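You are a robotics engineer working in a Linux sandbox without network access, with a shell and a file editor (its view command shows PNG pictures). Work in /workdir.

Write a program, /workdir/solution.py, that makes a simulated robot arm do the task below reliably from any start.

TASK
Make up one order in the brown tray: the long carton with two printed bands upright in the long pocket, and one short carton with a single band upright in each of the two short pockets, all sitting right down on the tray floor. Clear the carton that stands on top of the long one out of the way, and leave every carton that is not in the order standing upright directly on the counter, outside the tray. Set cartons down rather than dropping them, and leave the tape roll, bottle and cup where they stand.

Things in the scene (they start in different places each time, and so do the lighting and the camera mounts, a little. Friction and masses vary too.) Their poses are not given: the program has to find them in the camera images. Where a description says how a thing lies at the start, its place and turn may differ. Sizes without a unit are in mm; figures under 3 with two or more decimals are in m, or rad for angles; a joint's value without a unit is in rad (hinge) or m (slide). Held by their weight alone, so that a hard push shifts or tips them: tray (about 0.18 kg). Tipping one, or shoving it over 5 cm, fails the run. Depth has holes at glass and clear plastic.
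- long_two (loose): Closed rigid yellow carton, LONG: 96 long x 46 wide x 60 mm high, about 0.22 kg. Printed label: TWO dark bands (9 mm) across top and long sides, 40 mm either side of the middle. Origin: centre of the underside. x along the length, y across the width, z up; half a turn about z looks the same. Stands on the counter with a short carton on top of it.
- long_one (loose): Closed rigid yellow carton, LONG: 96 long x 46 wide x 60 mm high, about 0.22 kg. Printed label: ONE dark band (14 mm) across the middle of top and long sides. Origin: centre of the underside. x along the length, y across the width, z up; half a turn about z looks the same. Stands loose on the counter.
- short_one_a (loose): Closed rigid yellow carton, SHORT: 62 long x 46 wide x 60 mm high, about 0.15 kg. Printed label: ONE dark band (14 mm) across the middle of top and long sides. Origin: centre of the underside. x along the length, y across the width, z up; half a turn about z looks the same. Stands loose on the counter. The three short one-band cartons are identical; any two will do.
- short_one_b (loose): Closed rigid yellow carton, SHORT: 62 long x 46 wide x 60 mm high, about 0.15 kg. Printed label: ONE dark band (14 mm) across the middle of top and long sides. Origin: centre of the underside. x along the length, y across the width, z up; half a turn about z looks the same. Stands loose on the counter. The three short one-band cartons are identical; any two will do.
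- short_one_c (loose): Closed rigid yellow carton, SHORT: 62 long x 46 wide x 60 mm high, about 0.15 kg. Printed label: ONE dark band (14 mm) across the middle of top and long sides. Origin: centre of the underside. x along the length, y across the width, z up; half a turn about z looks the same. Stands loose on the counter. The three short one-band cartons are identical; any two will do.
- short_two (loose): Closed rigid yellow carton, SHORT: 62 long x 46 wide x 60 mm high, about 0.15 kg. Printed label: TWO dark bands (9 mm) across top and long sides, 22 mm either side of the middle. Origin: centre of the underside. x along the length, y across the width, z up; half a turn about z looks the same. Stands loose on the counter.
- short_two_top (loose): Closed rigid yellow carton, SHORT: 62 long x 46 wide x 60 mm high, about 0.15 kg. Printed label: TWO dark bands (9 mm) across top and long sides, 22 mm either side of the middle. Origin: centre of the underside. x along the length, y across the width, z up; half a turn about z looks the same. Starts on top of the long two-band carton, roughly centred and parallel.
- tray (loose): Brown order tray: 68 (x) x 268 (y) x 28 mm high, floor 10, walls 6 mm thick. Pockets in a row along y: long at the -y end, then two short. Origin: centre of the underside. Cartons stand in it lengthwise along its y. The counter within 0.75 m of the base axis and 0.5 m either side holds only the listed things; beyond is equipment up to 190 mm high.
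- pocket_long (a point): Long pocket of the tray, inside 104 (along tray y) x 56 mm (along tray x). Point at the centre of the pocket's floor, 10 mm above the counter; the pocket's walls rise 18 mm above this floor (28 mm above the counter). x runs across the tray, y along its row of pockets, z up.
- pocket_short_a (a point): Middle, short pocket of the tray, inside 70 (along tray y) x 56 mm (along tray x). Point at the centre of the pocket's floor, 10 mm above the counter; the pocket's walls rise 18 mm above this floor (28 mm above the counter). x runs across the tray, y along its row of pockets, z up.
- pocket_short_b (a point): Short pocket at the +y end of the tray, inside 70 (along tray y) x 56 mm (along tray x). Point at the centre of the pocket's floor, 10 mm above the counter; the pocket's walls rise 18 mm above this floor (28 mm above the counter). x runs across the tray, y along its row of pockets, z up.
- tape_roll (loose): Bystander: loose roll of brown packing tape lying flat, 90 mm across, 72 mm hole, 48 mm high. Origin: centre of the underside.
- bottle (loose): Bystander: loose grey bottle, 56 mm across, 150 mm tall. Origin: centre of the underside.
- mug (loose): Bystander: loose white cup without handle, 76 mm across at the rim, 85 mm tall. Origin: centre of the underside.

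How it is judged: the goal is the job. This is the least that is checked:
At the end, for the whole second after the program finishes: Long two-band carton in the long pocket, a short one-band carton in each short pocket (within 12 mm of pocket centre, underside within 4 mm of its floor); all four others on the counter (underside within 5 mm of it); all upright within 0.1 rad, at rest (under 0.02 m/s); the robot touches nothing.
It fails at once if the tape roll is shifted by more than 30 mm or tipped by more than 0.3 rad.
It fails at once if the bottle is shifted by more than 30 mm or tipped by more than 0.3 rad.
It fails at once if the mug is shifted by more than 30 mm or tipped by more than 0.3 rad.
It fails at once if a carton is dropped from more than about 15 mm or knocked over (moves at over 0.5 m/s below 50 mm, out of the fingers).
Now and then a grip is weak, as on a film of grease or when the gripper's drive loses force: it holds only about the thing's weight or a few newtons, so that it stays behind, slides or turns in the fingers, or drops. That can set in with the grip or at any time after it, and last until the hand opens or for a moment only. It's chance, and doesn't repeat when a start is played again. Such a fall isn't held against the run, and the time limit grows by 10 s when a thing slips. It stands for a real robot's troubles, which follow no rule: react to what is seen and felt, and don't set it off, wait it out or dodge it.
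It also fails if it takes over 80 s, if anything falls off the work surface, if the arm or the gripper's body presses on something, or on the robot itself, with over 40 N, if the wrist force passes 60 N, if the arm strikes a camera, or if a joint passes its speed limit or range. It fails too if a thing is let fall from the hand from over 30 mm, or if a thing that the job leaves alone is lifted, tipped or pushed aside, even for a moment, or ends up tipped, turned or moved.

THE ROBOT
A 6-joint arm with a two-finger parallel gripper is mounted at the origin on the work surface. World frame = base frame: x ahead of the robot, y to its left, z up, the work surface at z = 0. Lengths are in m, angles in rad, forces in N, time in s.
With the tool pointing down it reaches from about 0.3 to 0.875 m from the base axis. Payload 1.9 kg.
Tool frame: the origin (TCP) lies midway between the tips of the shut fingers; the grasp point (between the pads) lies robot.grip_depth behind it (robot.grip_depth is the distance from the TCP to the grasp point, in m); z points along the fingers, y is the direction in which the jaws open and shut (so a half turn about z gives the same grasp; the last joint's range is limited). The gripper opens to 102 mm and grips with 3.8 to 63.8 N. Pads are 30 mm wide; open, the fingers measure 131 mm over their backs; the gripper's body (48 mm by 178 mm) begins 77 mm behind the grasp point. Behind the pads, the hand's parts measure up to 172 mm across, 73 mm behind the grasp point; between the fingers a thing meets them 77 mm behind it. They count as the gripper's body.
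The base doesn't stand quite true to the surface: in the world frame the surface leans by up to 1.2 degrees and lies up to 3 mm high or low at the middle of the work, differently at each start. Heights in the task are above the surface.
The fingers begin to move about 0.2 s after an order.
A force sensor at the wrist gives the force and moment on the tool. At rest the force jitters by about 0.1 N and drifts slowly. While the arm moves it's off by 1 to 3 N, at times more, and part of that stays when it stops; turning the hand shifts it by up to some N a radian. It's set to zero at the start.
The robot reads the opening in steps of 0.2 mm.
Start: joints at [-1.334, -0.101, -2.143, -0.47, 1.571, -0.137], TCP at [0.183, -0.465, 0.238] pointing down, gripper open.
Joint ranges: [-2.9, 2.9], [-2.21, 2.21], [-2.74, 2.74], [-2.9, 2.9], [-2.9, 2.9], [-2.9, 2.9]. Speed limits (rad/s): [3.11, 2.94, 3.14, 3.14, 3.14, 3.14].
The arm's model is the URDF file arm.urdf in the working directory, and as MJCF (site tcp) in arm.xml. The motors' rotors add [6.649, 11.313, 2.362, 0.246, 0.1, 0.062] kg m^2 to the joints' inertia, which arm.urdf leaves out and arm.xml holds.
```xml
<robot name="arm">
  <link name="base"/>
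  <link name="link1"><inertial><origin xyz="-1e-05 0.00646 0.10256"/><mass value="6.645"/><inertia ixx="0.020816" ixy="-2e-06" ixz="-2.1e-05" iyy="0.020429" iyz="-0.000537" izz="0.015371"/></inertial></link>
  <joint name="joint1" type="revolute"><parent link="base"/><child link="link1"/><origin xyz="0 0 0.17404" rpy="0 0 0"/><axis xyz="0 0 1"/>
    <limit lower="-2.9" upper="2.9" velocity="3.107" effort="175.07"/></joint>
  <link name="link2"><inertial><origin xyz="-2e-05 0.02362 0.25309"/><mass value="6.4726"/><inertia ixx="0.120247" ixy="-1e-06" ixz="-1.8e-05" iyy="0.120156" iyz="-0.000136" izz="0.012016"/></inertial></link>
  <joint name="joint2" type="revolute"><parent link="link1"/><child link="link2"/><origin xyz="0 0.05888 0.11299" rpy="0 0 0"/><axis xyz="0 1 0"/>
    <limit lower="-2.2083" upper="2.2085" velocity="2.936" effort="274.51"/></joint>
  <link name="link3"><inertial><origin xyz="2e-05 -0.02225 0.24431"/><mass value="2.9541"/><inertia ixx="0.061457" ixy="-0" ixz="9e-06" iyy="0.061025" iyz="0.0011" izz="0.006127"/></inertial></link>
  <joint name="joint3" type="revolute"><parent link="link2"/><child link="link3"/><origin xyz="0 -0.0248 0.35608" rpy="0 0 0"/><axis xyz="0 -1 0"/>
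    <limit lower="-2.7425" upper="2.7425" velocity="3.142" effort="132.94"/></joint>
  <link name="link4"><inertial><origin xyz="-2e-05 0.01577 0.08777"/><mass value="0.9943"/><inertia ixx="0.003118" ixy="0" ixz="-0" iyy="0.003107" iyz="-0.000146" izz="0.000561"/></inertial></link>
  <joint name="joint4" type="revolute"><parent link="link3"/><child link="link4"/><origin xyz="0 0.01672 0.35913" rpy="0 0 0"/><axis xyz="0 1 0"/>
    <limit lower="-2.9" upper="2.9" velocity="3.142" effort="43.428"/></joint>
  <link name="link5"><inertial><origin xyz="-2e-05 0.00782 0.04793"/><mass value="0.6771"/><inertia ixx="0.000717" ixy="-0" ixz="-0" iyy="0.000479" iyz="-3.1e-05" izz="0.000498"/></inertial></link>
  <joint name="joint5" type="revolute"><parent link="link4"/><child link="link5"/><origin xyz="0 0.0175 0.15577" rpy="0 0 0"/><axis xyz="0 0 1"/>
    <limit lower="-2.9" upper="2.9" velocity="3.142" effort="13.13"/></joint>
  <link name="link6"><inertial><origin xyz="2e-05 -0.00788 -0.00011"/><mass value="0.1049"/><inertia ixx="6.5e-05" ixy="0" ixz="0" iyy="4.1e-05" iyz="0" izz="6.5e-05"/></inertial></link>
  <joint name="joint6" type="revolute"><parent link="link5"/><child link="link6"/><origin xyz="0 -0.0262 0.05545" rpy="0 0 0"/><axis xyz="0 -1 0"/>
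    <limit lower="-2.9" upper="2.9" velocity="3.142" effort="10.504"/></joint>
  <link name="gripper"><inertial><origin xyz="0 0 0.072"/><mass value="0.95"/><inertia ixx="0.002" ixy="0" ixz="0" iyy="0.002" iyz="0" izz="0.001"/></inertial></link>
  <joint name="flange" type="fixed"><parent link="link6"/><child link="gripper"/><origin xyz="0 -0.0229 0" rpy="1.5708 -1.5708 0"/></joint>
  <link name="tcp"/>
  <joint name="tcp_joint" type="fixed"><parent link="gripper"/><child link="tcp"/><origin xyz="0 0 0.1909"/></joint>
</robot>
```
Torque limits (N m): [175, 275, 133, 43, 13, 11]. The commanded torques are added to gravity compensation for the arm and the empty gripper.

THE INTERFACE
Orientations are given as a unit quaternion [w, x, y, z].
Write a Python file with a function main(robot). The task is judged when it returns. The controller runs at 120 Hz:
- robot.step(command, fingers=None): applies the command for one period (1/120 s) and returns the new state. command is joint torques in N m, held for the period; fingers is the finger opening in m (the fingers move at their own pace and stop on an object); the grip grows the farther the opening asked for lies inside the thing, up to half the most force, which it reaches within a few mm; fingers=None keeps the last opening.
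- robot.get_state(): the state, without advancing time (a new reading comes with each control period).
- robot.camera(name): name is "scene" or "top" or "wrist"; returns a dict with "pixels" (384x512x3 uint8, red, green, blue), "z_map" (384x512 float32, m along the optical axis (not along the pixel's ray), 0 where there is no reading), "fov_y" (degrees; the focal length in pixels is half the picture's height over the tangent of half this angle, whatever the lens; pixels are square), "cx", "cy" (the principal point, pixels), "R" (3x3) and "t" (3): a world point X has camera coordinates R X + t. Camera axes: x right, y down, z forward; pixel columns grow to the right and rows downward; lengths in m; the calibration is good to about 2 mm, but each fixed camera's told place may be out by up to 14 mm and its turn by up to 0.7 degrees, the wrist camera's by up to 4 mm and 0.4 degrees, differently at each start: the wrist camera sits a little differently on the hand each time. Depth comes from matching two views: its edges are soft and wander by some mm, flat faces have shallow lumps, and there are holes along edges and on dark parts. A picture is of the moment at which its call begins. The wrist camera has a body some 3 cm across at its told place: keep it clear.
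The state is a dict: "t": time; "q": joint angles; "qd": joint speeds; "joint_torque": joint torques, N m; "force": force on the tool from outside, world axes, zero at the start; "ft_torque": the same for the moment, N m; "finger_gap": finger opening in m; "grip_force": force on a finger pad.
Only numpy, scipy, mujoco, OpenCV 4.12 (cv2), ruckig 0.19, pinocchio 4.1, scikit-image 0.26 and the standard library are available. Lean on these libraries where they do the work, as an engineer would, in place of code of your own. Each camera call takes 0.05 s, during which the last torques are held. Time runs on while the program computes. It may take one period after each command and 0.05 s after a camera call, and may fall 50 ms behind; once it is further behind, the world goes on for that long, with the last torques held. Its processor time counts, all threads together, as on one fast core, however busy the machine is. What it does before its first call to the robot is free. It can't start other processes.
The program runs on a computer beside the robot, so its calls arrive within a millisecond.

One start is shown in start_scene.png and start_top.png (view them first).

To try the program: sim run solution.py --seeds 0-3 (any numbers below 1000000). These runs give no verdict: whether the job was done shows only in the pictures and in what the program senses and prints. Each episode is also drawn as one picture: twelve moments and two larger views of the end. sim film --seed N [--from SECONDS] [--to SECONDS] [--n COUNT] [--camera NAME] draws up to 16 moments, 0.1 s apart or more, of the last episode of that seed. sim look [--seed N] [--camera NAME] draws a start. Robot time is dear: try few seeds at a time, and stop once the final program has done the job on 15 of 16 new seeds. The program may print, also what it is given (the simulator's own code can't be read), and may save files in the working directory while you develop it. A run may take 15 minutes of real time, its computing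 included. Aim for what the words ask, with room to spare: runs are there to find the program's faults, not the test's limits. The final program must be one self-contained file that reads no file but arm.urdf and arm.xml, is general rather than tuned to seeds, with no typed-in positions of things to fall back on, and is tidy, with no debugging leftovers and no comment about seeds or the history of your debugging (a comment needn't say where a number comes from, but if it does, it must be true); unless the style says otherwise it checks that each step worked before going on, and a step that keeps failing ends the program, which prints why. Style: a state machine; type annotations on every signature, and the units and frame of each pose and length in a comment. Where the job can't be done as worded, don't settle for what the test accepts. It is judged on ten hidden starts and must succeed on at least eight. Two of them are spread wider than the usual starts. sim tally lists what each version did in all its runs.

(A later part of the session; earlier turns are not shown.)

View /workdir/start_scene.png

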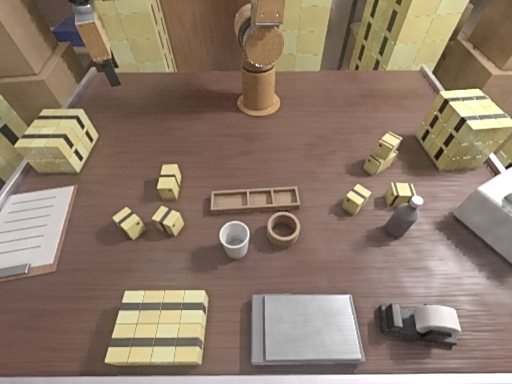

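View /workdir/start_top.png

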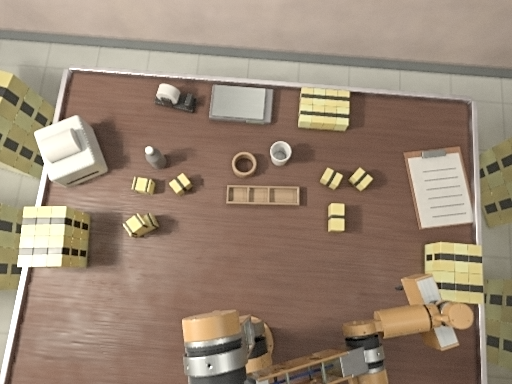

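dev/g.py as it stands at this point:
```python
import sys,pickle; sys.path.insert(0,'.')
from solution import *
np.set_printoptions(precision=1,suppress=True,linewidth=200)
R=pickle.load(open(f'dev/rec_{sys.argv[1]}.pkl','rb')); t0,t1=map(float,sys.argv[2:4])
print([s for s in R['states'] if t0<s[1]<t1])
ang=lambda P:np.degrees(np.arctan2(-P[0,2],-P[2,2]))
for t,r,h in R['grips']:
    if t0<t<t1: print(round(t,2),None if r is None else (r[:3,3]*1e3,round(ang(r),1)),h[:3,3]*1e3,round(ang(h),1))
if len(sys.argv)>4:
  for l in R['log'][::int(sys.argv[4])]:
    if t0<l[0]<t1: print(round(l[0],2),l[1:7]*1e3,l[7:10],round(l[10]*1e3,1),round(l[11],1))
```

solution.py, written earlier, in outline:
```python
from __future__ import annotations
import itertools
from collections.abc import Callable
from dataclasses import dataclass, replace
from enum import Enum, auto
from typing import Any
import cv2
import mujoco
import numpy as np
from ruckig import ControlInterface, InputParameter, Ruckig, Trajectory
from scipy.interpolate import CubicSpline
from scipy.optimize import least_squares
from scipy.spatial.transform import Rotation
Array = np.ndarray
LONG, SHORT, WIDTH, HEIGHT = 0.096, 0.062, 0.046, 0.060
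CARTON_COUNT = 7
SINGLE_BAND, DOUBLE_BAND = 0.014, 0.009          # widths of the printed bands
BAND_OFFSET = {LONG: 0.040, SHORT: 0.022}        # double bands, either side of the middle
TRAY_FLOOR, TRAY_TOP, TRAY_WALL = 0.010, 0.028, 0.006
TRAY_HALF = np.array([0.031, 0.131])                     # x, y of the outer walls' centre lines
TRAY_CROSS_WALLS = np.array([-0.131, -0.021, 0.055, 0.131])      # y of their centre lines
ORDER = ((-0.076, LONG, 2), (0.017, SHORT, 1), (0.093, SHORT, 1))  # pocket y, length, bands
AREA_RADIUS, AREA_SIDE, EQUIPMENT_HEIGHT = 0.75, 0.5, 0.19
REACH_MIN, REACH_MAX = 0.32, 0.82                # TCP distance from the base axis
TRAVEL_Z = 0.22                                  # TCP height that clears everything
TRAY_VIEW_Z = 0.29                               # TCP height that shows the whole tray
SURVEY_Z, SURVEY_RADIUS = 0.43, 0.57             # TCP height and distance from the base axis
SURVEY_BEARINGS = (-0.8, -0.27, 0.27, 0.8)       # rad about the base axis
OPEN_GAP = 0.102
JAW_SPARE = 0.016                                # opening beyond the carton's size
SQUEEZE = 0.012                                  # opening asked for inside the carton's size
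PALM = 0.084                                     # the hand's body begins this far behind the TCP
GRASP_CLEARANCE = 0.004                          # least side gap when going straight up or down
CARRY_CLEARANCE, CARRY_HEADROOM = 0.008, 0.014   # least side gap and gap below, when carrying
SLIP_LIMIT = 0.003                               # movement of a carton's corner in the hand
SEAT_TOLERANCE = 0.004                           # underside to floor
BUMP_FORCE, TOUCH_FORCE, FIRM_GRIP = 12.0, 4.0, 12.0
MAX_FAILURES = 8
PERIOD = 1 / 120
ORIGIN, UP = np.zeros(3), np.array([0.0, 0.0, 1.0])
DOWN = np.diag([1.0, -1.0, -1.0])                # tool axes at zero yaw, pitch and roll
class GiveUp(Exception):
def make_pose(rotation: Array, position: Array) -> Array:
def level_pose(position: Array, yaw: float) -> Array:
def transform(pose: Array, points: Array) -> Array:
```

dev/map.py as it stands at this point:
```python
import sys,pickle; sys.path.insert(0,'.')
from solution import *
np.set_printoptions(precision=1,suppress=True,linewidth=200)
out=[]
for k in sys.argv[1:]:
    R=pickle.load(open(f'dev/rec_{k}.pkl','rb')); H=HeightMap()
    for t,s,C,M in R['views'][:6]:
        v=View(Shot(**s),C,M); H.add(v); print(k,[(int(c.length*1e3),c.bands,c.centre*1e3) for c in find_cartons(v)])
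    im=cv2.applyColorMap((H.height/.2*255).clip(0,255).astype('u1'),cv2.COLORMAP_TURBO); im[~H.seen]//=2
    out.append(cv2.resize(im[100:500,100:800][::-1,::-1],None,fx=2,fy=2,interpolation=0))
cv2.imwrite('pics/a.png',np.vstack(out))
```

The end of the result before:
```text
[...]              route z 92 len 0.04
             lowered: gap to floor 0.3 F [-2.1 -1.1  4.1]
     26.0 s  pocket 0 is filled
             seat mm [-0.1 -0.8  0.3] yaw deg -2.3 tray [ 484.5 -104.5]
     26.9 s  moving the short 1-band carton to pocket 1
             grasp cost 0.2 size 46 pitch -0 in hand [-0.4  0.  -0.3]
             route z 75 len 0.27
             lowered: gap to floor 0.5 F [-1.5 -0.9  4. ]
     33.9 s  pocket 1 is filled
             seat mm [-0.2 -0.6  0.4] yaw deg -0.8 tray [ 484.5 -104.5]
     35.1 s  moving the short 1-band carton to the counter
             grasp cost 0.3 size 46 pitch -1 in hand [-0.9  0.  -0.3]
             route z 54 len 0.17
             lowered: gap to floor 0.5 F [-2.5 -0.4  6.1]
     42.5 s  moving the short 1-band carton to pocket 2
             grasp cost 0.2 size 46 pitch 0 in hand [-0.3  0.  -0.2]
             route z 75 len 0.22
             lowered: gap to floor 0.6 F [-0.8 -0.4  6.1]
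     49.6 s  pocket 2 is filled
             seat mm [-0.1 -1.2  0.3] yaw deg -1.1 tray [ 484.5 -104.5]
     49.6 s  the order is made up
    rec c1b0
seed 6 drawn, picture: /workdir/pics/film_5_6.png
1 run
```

```bash
cd /workdir; python dev/g.py f3a6 18 21; python dev/g.py f3a6 34.7 35.6 3;  python dev/g.py 9ede 23 24.5 6; python dev/g.py c1b0 21 26
```

View /workdir/pics/film_5_6.png

View /workdir/pics/film_6_4.png

```text
[('grasp', 18.93), ('carry', 19.53), ('slipped', 19.53)]
18.93 (array([-2.8,  0. ,  1.1]), np.float64(46.4)) [0. 0. 0.] 45.0
19.13 (array([-3.3,  0. ,  1. ]), np.float64(45.9)) [-2.8  0.   1.1] 46.4
19.33 (array([-4.2,  0. ,  0.9]), np.float64(44.5)) [-2.8  0.   1.1] 46.4
19.53 (array([-3.8,  0. ,  0.8]), np.float64(45.1)) [-2.8  0.   1.1] 46.4
19.53 (array([-3.,  0.,  1.]), np.float64(46.3)) [-3.8  0.   0.8] 45.1
[('grasp', 34.85), ('carry', 35.43), ('slipped', 35.43)]
34.85 (array([-0.8,  0. , -0.5]), np.float64(-0.9)) [0. 0. 0.] -0.1
35.06 (array([-0.9,  0. ,  0.8]), np.float64(-0.9)) [-0.8  0.  -0.5] -0.9
35.27 (array([-0.7,  0. , 28.5]), np.float64(-0.6)) [-0.8  0.  -0.5] -0.9
34.72 [ 0.   0.1  0.3  0.4 -0.1 -0.2] [-0.3  0.2  0.1] 62.0 0.0
34.74 [ 0.   0.1  0.2  0.4 -0.1 -0.1] [-0.2  0.4  0.1] 62.0 0.0
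34.77 [ 0.   0.1  0.2  0.4 -0.1 -0.1] [-0.1  0.4  0. ] 60.9 0.0
34.79 [ 0.   0.   0.2  0.4 -0.1 -0.1] [-0.2  0.2 -0. ] 57.1 0.0
34.82 [ 0.   0.   0.2  0.4 -0.1 -0.1] [-0.3  0.3 -0.1] 51.8 0.0
34.84 [ 0.   0.   0.2  0.5 -0.  -0.1] [-2.6  0.5  2.9] 45.9 16.1
34.92 [ 0.2 -0.   0.1  0.4 -0.1 -0.1] [-0.2  0.5  0.4] 45.9 31.9
34.94 [ 0.2 -0.   0.1  0.4 -0.  -0.1] [-0.5  0.2  0.4] 45.9 31.9
34.97 [ 0.2 -0.   0.1  0.4 -0.  -0.1] [-0.4  0.3  0.3] 45.9 31.9
34.99 [ 0.2 -0.1  0.1  0.5 -0.  -0.1] [-0.2  0.4 -0.3] 45.9 31.9
35.02 [ 0.2 -0.3  0.1  0.6 -0.  -0.1] [-0.2  0.4 -2.8] 45.9 24.4
35.04 [ 0.2 -0.3  0.   0.3 -0.  -0.1] [-0.1  0.4 -2.2] 45.9 16.2
35.12 [ 0.2 -0.3 -0.3  0.  -0.  -0. ] [-0.1  0.5 -2.4] 45.9 13.2
35.14 [ 0.3 -0.3 -0.4 -0.1 -0.  -0. ] [-0.8  0.9 -2.2] 46.0 13.2
35.17 [ 0.3 -0.1 -0.5 -0.2 -0.   0. ] [-0.5  0.5 -1.5] 46.0 13.1
35.19 [ 0.3 -0.1 -0.5 -0.2 -0.   0. ] [-0.2  0.  -1.5] 45.9 13.1
35.22 [ 0.3 -0.  -0.3  0.  -0.   0.1] [ 0.4  0.1 -1.4] 45.9 13.1
35.24 [ 0.2 -0.  -0.1  0.2 -0.   0.1] [ 0.3  0.1 -1.5] 45.9 13.1
35.27 [ 0.2 -0.  -0.   0.3 -0.   0.1] [-0.2  0.5 -1.2] 45.9 13.1
35.34 [ 0.2  0.9 -0.4 -0.1 -0.   0.2] [-0.1  0.2  2.6] 37.9 0.0
35.37 [ 0.2  0.3 -0.2  0.4 -0.   0.2] [-0.6  0.3  0.7] 36.3 0.0
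35.39 [ 0.2 -0.  -0.1  0.5 -0.   0.2] [-0.5  0.4  1.1] 35.5 0.0
35.42 [ 0.2 -0.3  0.   0.5 -0.   0.2] [-0.2  0.3 -0.2] 34.8 0.0
35.44 [ 0.1 -0.3  0.1  0.5 -0.   0.2] [-0.5  0.1 -0.9] 34.5 0.0
35.47 [ 0.1 -0.2  0.   0.5 -0.   0.2] [0.1 0.1 0.5] 34.3 0.0
35.49 [ 0.1 -0.3  0.1  0.5 -0.   0.2] [-0.4  0.5 -0.8] 34.2 0.0
35.52 [ 0.1 -0.3  0.   0.5 -0.   0.2] [-0.2  0.2  0.1] 34.2 0.0
35.54 [ 0.1 -0.3  0.1  0.5 -0.   0.2] [-0.1  0.2 -0.2] 34.0 0.0
35.57 [ 0.1 -0.3  0.1  0.5 -0.   0.2] [-0.2  0.4 -0.4] 34.0 0.0
35.59 [ 0.1 -0.3  0.   0.5 -0.   0.2] [-0.1  0.1 -0.2] 34.0 0.0
[('lower', 23.71)]
23.71 (array([-0.3,  0. , -0. ]), np.float64(0.3)) [-0.4  0.   0.3] 0.2
23.02 [ 0.1  0.  -0.1 -0.1  0.   0.2] [ 0.6 -0.  -2.2] 45.9 29.6
23.08 [ 0.   0.1 -0.  -0.2  0.   0.2] [ 0.5 -0.1 -3.1] 45.9 29.6
23.12 [ 0.1  0.1 -0.  -0.1  0.1  0.3] [ 0.3 -0.  -2.5] 45.9 29.6
23.18 [ 0.1  0.2  0.  -0.1  0.1  0.3] [ 0.2 -0.  -2.2] 45.9 29.6
23.22 [ 0.1  0.2  0.  -0.1  0.1  0.3] [ 0.2 -0.  -2.1] 45.9 29.6
23.28 [ 0.   0.2 -0.  -0.1  0.1  0.3] [ 0.3 -0.3 -2.1] 45.9 29.6
23.32 [ 0.   0.1  0.  -0.3  0.1  0.3] [ 0.1  0.  -2.2] 45.9 29.6
23.38 [ 0.1 -0.1  0.   0.1  0.1  0.3] [ 0.3 -0.2 -1.7] 45.9 29.6
23.42 [ 0.  -0.1  0.1  0.3  0.   0.3] [ 0.5 -0.1 -2. ] 45.9 29.6
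23.48 [ 0.  -0.1  0.2  0.4  0.1  0.3] [ 0.1 -0.  -1.8] 45.9 29.6
23.52 [-0.  -0.1  0.2  0.3  0.   0. ] [ 0.2  0.1 -1.9] 45.9 29.6
23.58 [-0.  -0.1  0.3  0.3  0.1 -0.1] [ 0.3 -0.3 -1.8] 45.9 29.6
23.62 [-0.  -0.   0.3  0.5  0.1 -0.1] [-0.9  0.   2.3] 45.9 29.6
23.68 [-0.   0.   0.4  1.5  0.1 -0.1] [-0.7 -0.1  2.1] 45.9 29.6
23.78 [-0.   0.1  0.4  1.4  0.1 -0.1] [-0.  -0.4 -0.2] 45.9 29.5
23.82 [-0.   0.1  0.4  1.4  0.1 -0.1] [-0.1 -0.1 -0. ] 45.9 29.5
23.88 [-0.   0.1  0.4  1.4  0.1 -0.1] [-0.1 -0.3 -0.1] 45.9 29.6
23.92 [-0.   0.   0.3  1.4  0.  -0.1] [ 0.2 -0.1 -0.7] 45.9 29.6
23.98 [-0.   0.1  0.3  1.5  0.  -0.1] [ 0.4 -0.2  0.2] 47.0 0.0
24.02 [-0.   0.1  0.1  1.5  0.  -0.1] [ 0.3 -0.5  0.1] 55.3 0.0
24.08 [-0.   0.1  0.1  1.5  0.  -0.1] [ 0.3 -0.3  0.1] 59.6 0.0
24.12 [-0.  -0.1  0.   1.1  0.  -0.1] [ 0.4 -0.5 -0.5] 61.2 0.0
24.18 [-0.1 -0.1 -0.1 -0.   0.  -0.2] [ 0.1 -0.2 -0.8] 61.7 0.0
24.22 [-0.2  0.  -0.4 -0.5  0.  -0.3] [-0.1  0.1 -1.5] 61.9 0.0
24.28 [-0.4  0.1 -0.5 -0.5  0.  -0.5] [ 0.2 -0.3 -1.1] 62.0 0.0
24.32 [-0.4  0.1 -0.2 -0.2  0.  -0.9] [-0.1  0.3 -1.4] 62.0 0.0
24.38 [-0.3  0.1 -0.2 -0.   0.  -1.3] [-0.1 -0.4 -1.4] 62.0 0.0
24.42 [-0.2  0.  -0.2  0.2  0.  -1.8] [ 0.8  0.4 -1.1] 62.0 0.0
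24.48 [-0.1  0.1 -0.1  0.3  0.  -2. ] [ 1.   0.1 -1.9] 62.0 0.0
[('carry', 22.07), ('slipped', 22.07), ('carry', 23.08), ('lower', 24.38), ('release', 25.55), ('verify', 25.99), ('choose', 25.99)]
21.16 (array([-0.1,  0. , -0.1]), np.float64(0.1)) [-0.2  0.  -0. ] 0.2
21.36 (array([ 0.,  0., -0.]), np.float64(0.4)) [-0.2  0.  -0. ] 0.2
21.56 (array([-0.1,  0. ,  0. ]), np.float64(0.4)) [-0.2  0.  -0. ] 0.2
21.76 (array([-0.3,  0. , -0. ]), np.float64(0.2)) [-0.2  0.  -0. ] 0.2
22.07 (array([ 0.6,  0. , 16.6]), np.float64(0.4)) [-0.2  0.  -0. ] 0.2
23.08 (array([ 0.5,  0. , 16.6]), np.float64(0.4)) [ 0.6  0.  16.6] 0.4
24.38 (array([ 0.6,  0. , 16.7]), np.float64(0.6)) [ 0.5  0.  16.6] 0.4
```

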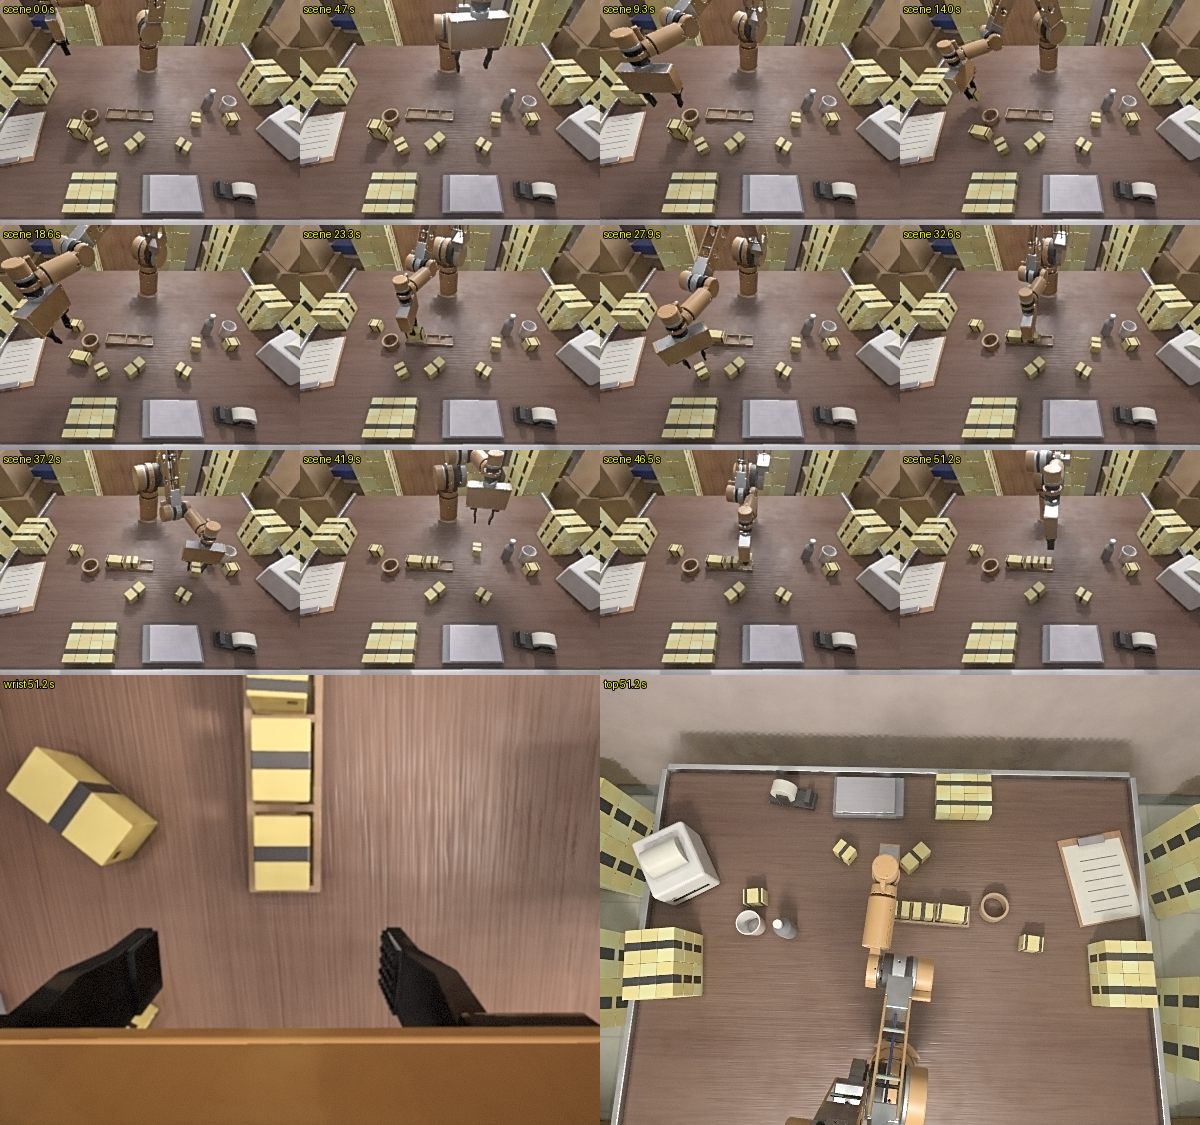

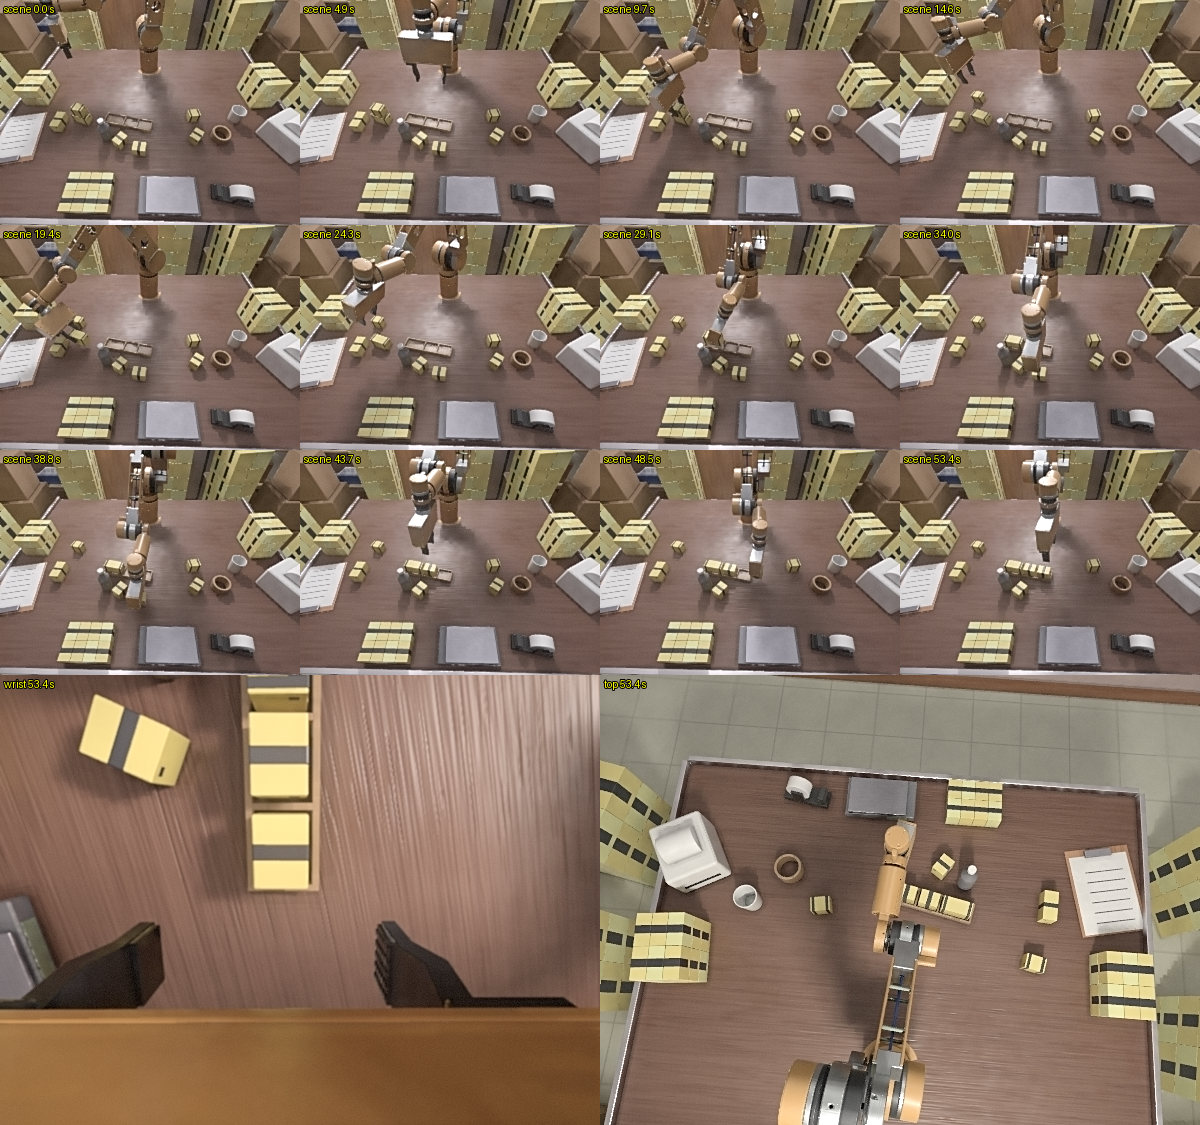

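```bash
cd /workdir; cat > dev/r.py <<'E'
import sys,pickle; sys.path.insert(0,'.')
from solution import *
np.set_printoptions(precision=3,suppress=True,linewidth=200)
def replay(k,T,tray):
    R=pickle.load(open(f'dev/rec_{k}.pkl','rb')); q=[l for l in R['log'] if l[0]<=T][-1][-6:]
    class Rb:
        def get_state(s): return {'q':R['log'][0][-6:],'t':T}
    j=Job.__new__(Job); j.chart=HeightMap(); j.arm=Arm(Rb()); j.arm.reference=q; j.cartons=[]
    for t,s,C,M in R['views']:
        if t<=T: j.arm.counter,j.mount=C,M; j.absorb(View(Shot(**s),C,M))
    j.tray=level_pose(np.array([*tray[:2],0]),tray[2]); return j,R
if __name__=='__main__':
  for T in (34.,35.2):
    j,R=replay('c1b0',T,(.4845,-.1045,-.062))
    for c in j.cartons:
        if (c.length,c.bands)==(SHORT,1): m=j.plan(c,2); print(T,c.centre,m and (m.cost,m.pick,m.place))
  im=cv2.applyColorMap((j.planner().height/.2*255).clip(0,255).astype('u1'),cv2.COLORMAP_TURBO)
  a=cv2.resize(im[200:450,300:700][::-1,::-1],None,fx=3,fy=3,interpolation=0)
  R=pickle.load(open('dev/rec_f3a6.pkl','rb')); t,s,M,h,L=[x for x in R['hand'] if x[0]>18.9][0]
  s['depth']=s['depth'].astype('f4'); sh=Shot(**s); rows=np.arange(384); tcp=np.linalg.inv(M)[:3,3]; col=round(tcp[0]/tcp[2]*sh.focal+sh.principal[0])
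  P=transform(M,sh.rays(rows,col)*np.median(sh.depth[:,col-5:col+6],axis=1)[:,None]); b=np.full((750,750,3),255,'u1')
  f=lambda p:(int(375+p[0]*4000),int(450+p[2]*4000))
  for p in Carton(h,L,1).corners: cv2.circle(b,f(p),5,(0,0,255),-1)
  for p in P: cv2.circle(b,f(p),1,(0,0,0),-1)
  cv2.imwrite('pics/a.png',np.hstack([a,b]))
E
python dev/r.py
```

View /workdir/pics/a.png

```text
34.0 [0.679 0.172 0.03 ] None
34.0 [0.528 0.257 0.03 ] None
34.0 [ 0.486 -0.088  0.04 ] (np.float64(0.05939229749829409), array([ 0.486, -0.088,  0.04 ,  1.495,  0.   , -0.001]), array([ 0.49 , -0.012,  0.04 ,  1.509, -0.002,  0.   ]))
35.2 [ 0.486 -0.088  0.04 ] (np.float64(0.1091047010484155), array([ 0.486, -0.088,  0.04 ,  1.495,  0.   , -0.001]), array([ 0.49 , -0.012,  0.04 ,  1.509, -0.002,  0.   ]))
35.2 [0.528 0.255 0.03 ] (np.float64(0.46177753081593204), array([ 0.528,  0.255,  0.03 , -0.151,  0.   , -0.005]), array([ 0.49 , -0.012,  0.04 , -1.633,  0.005,  0.   ]))
35.2 [0.681 0.17  0.03 ] None
```

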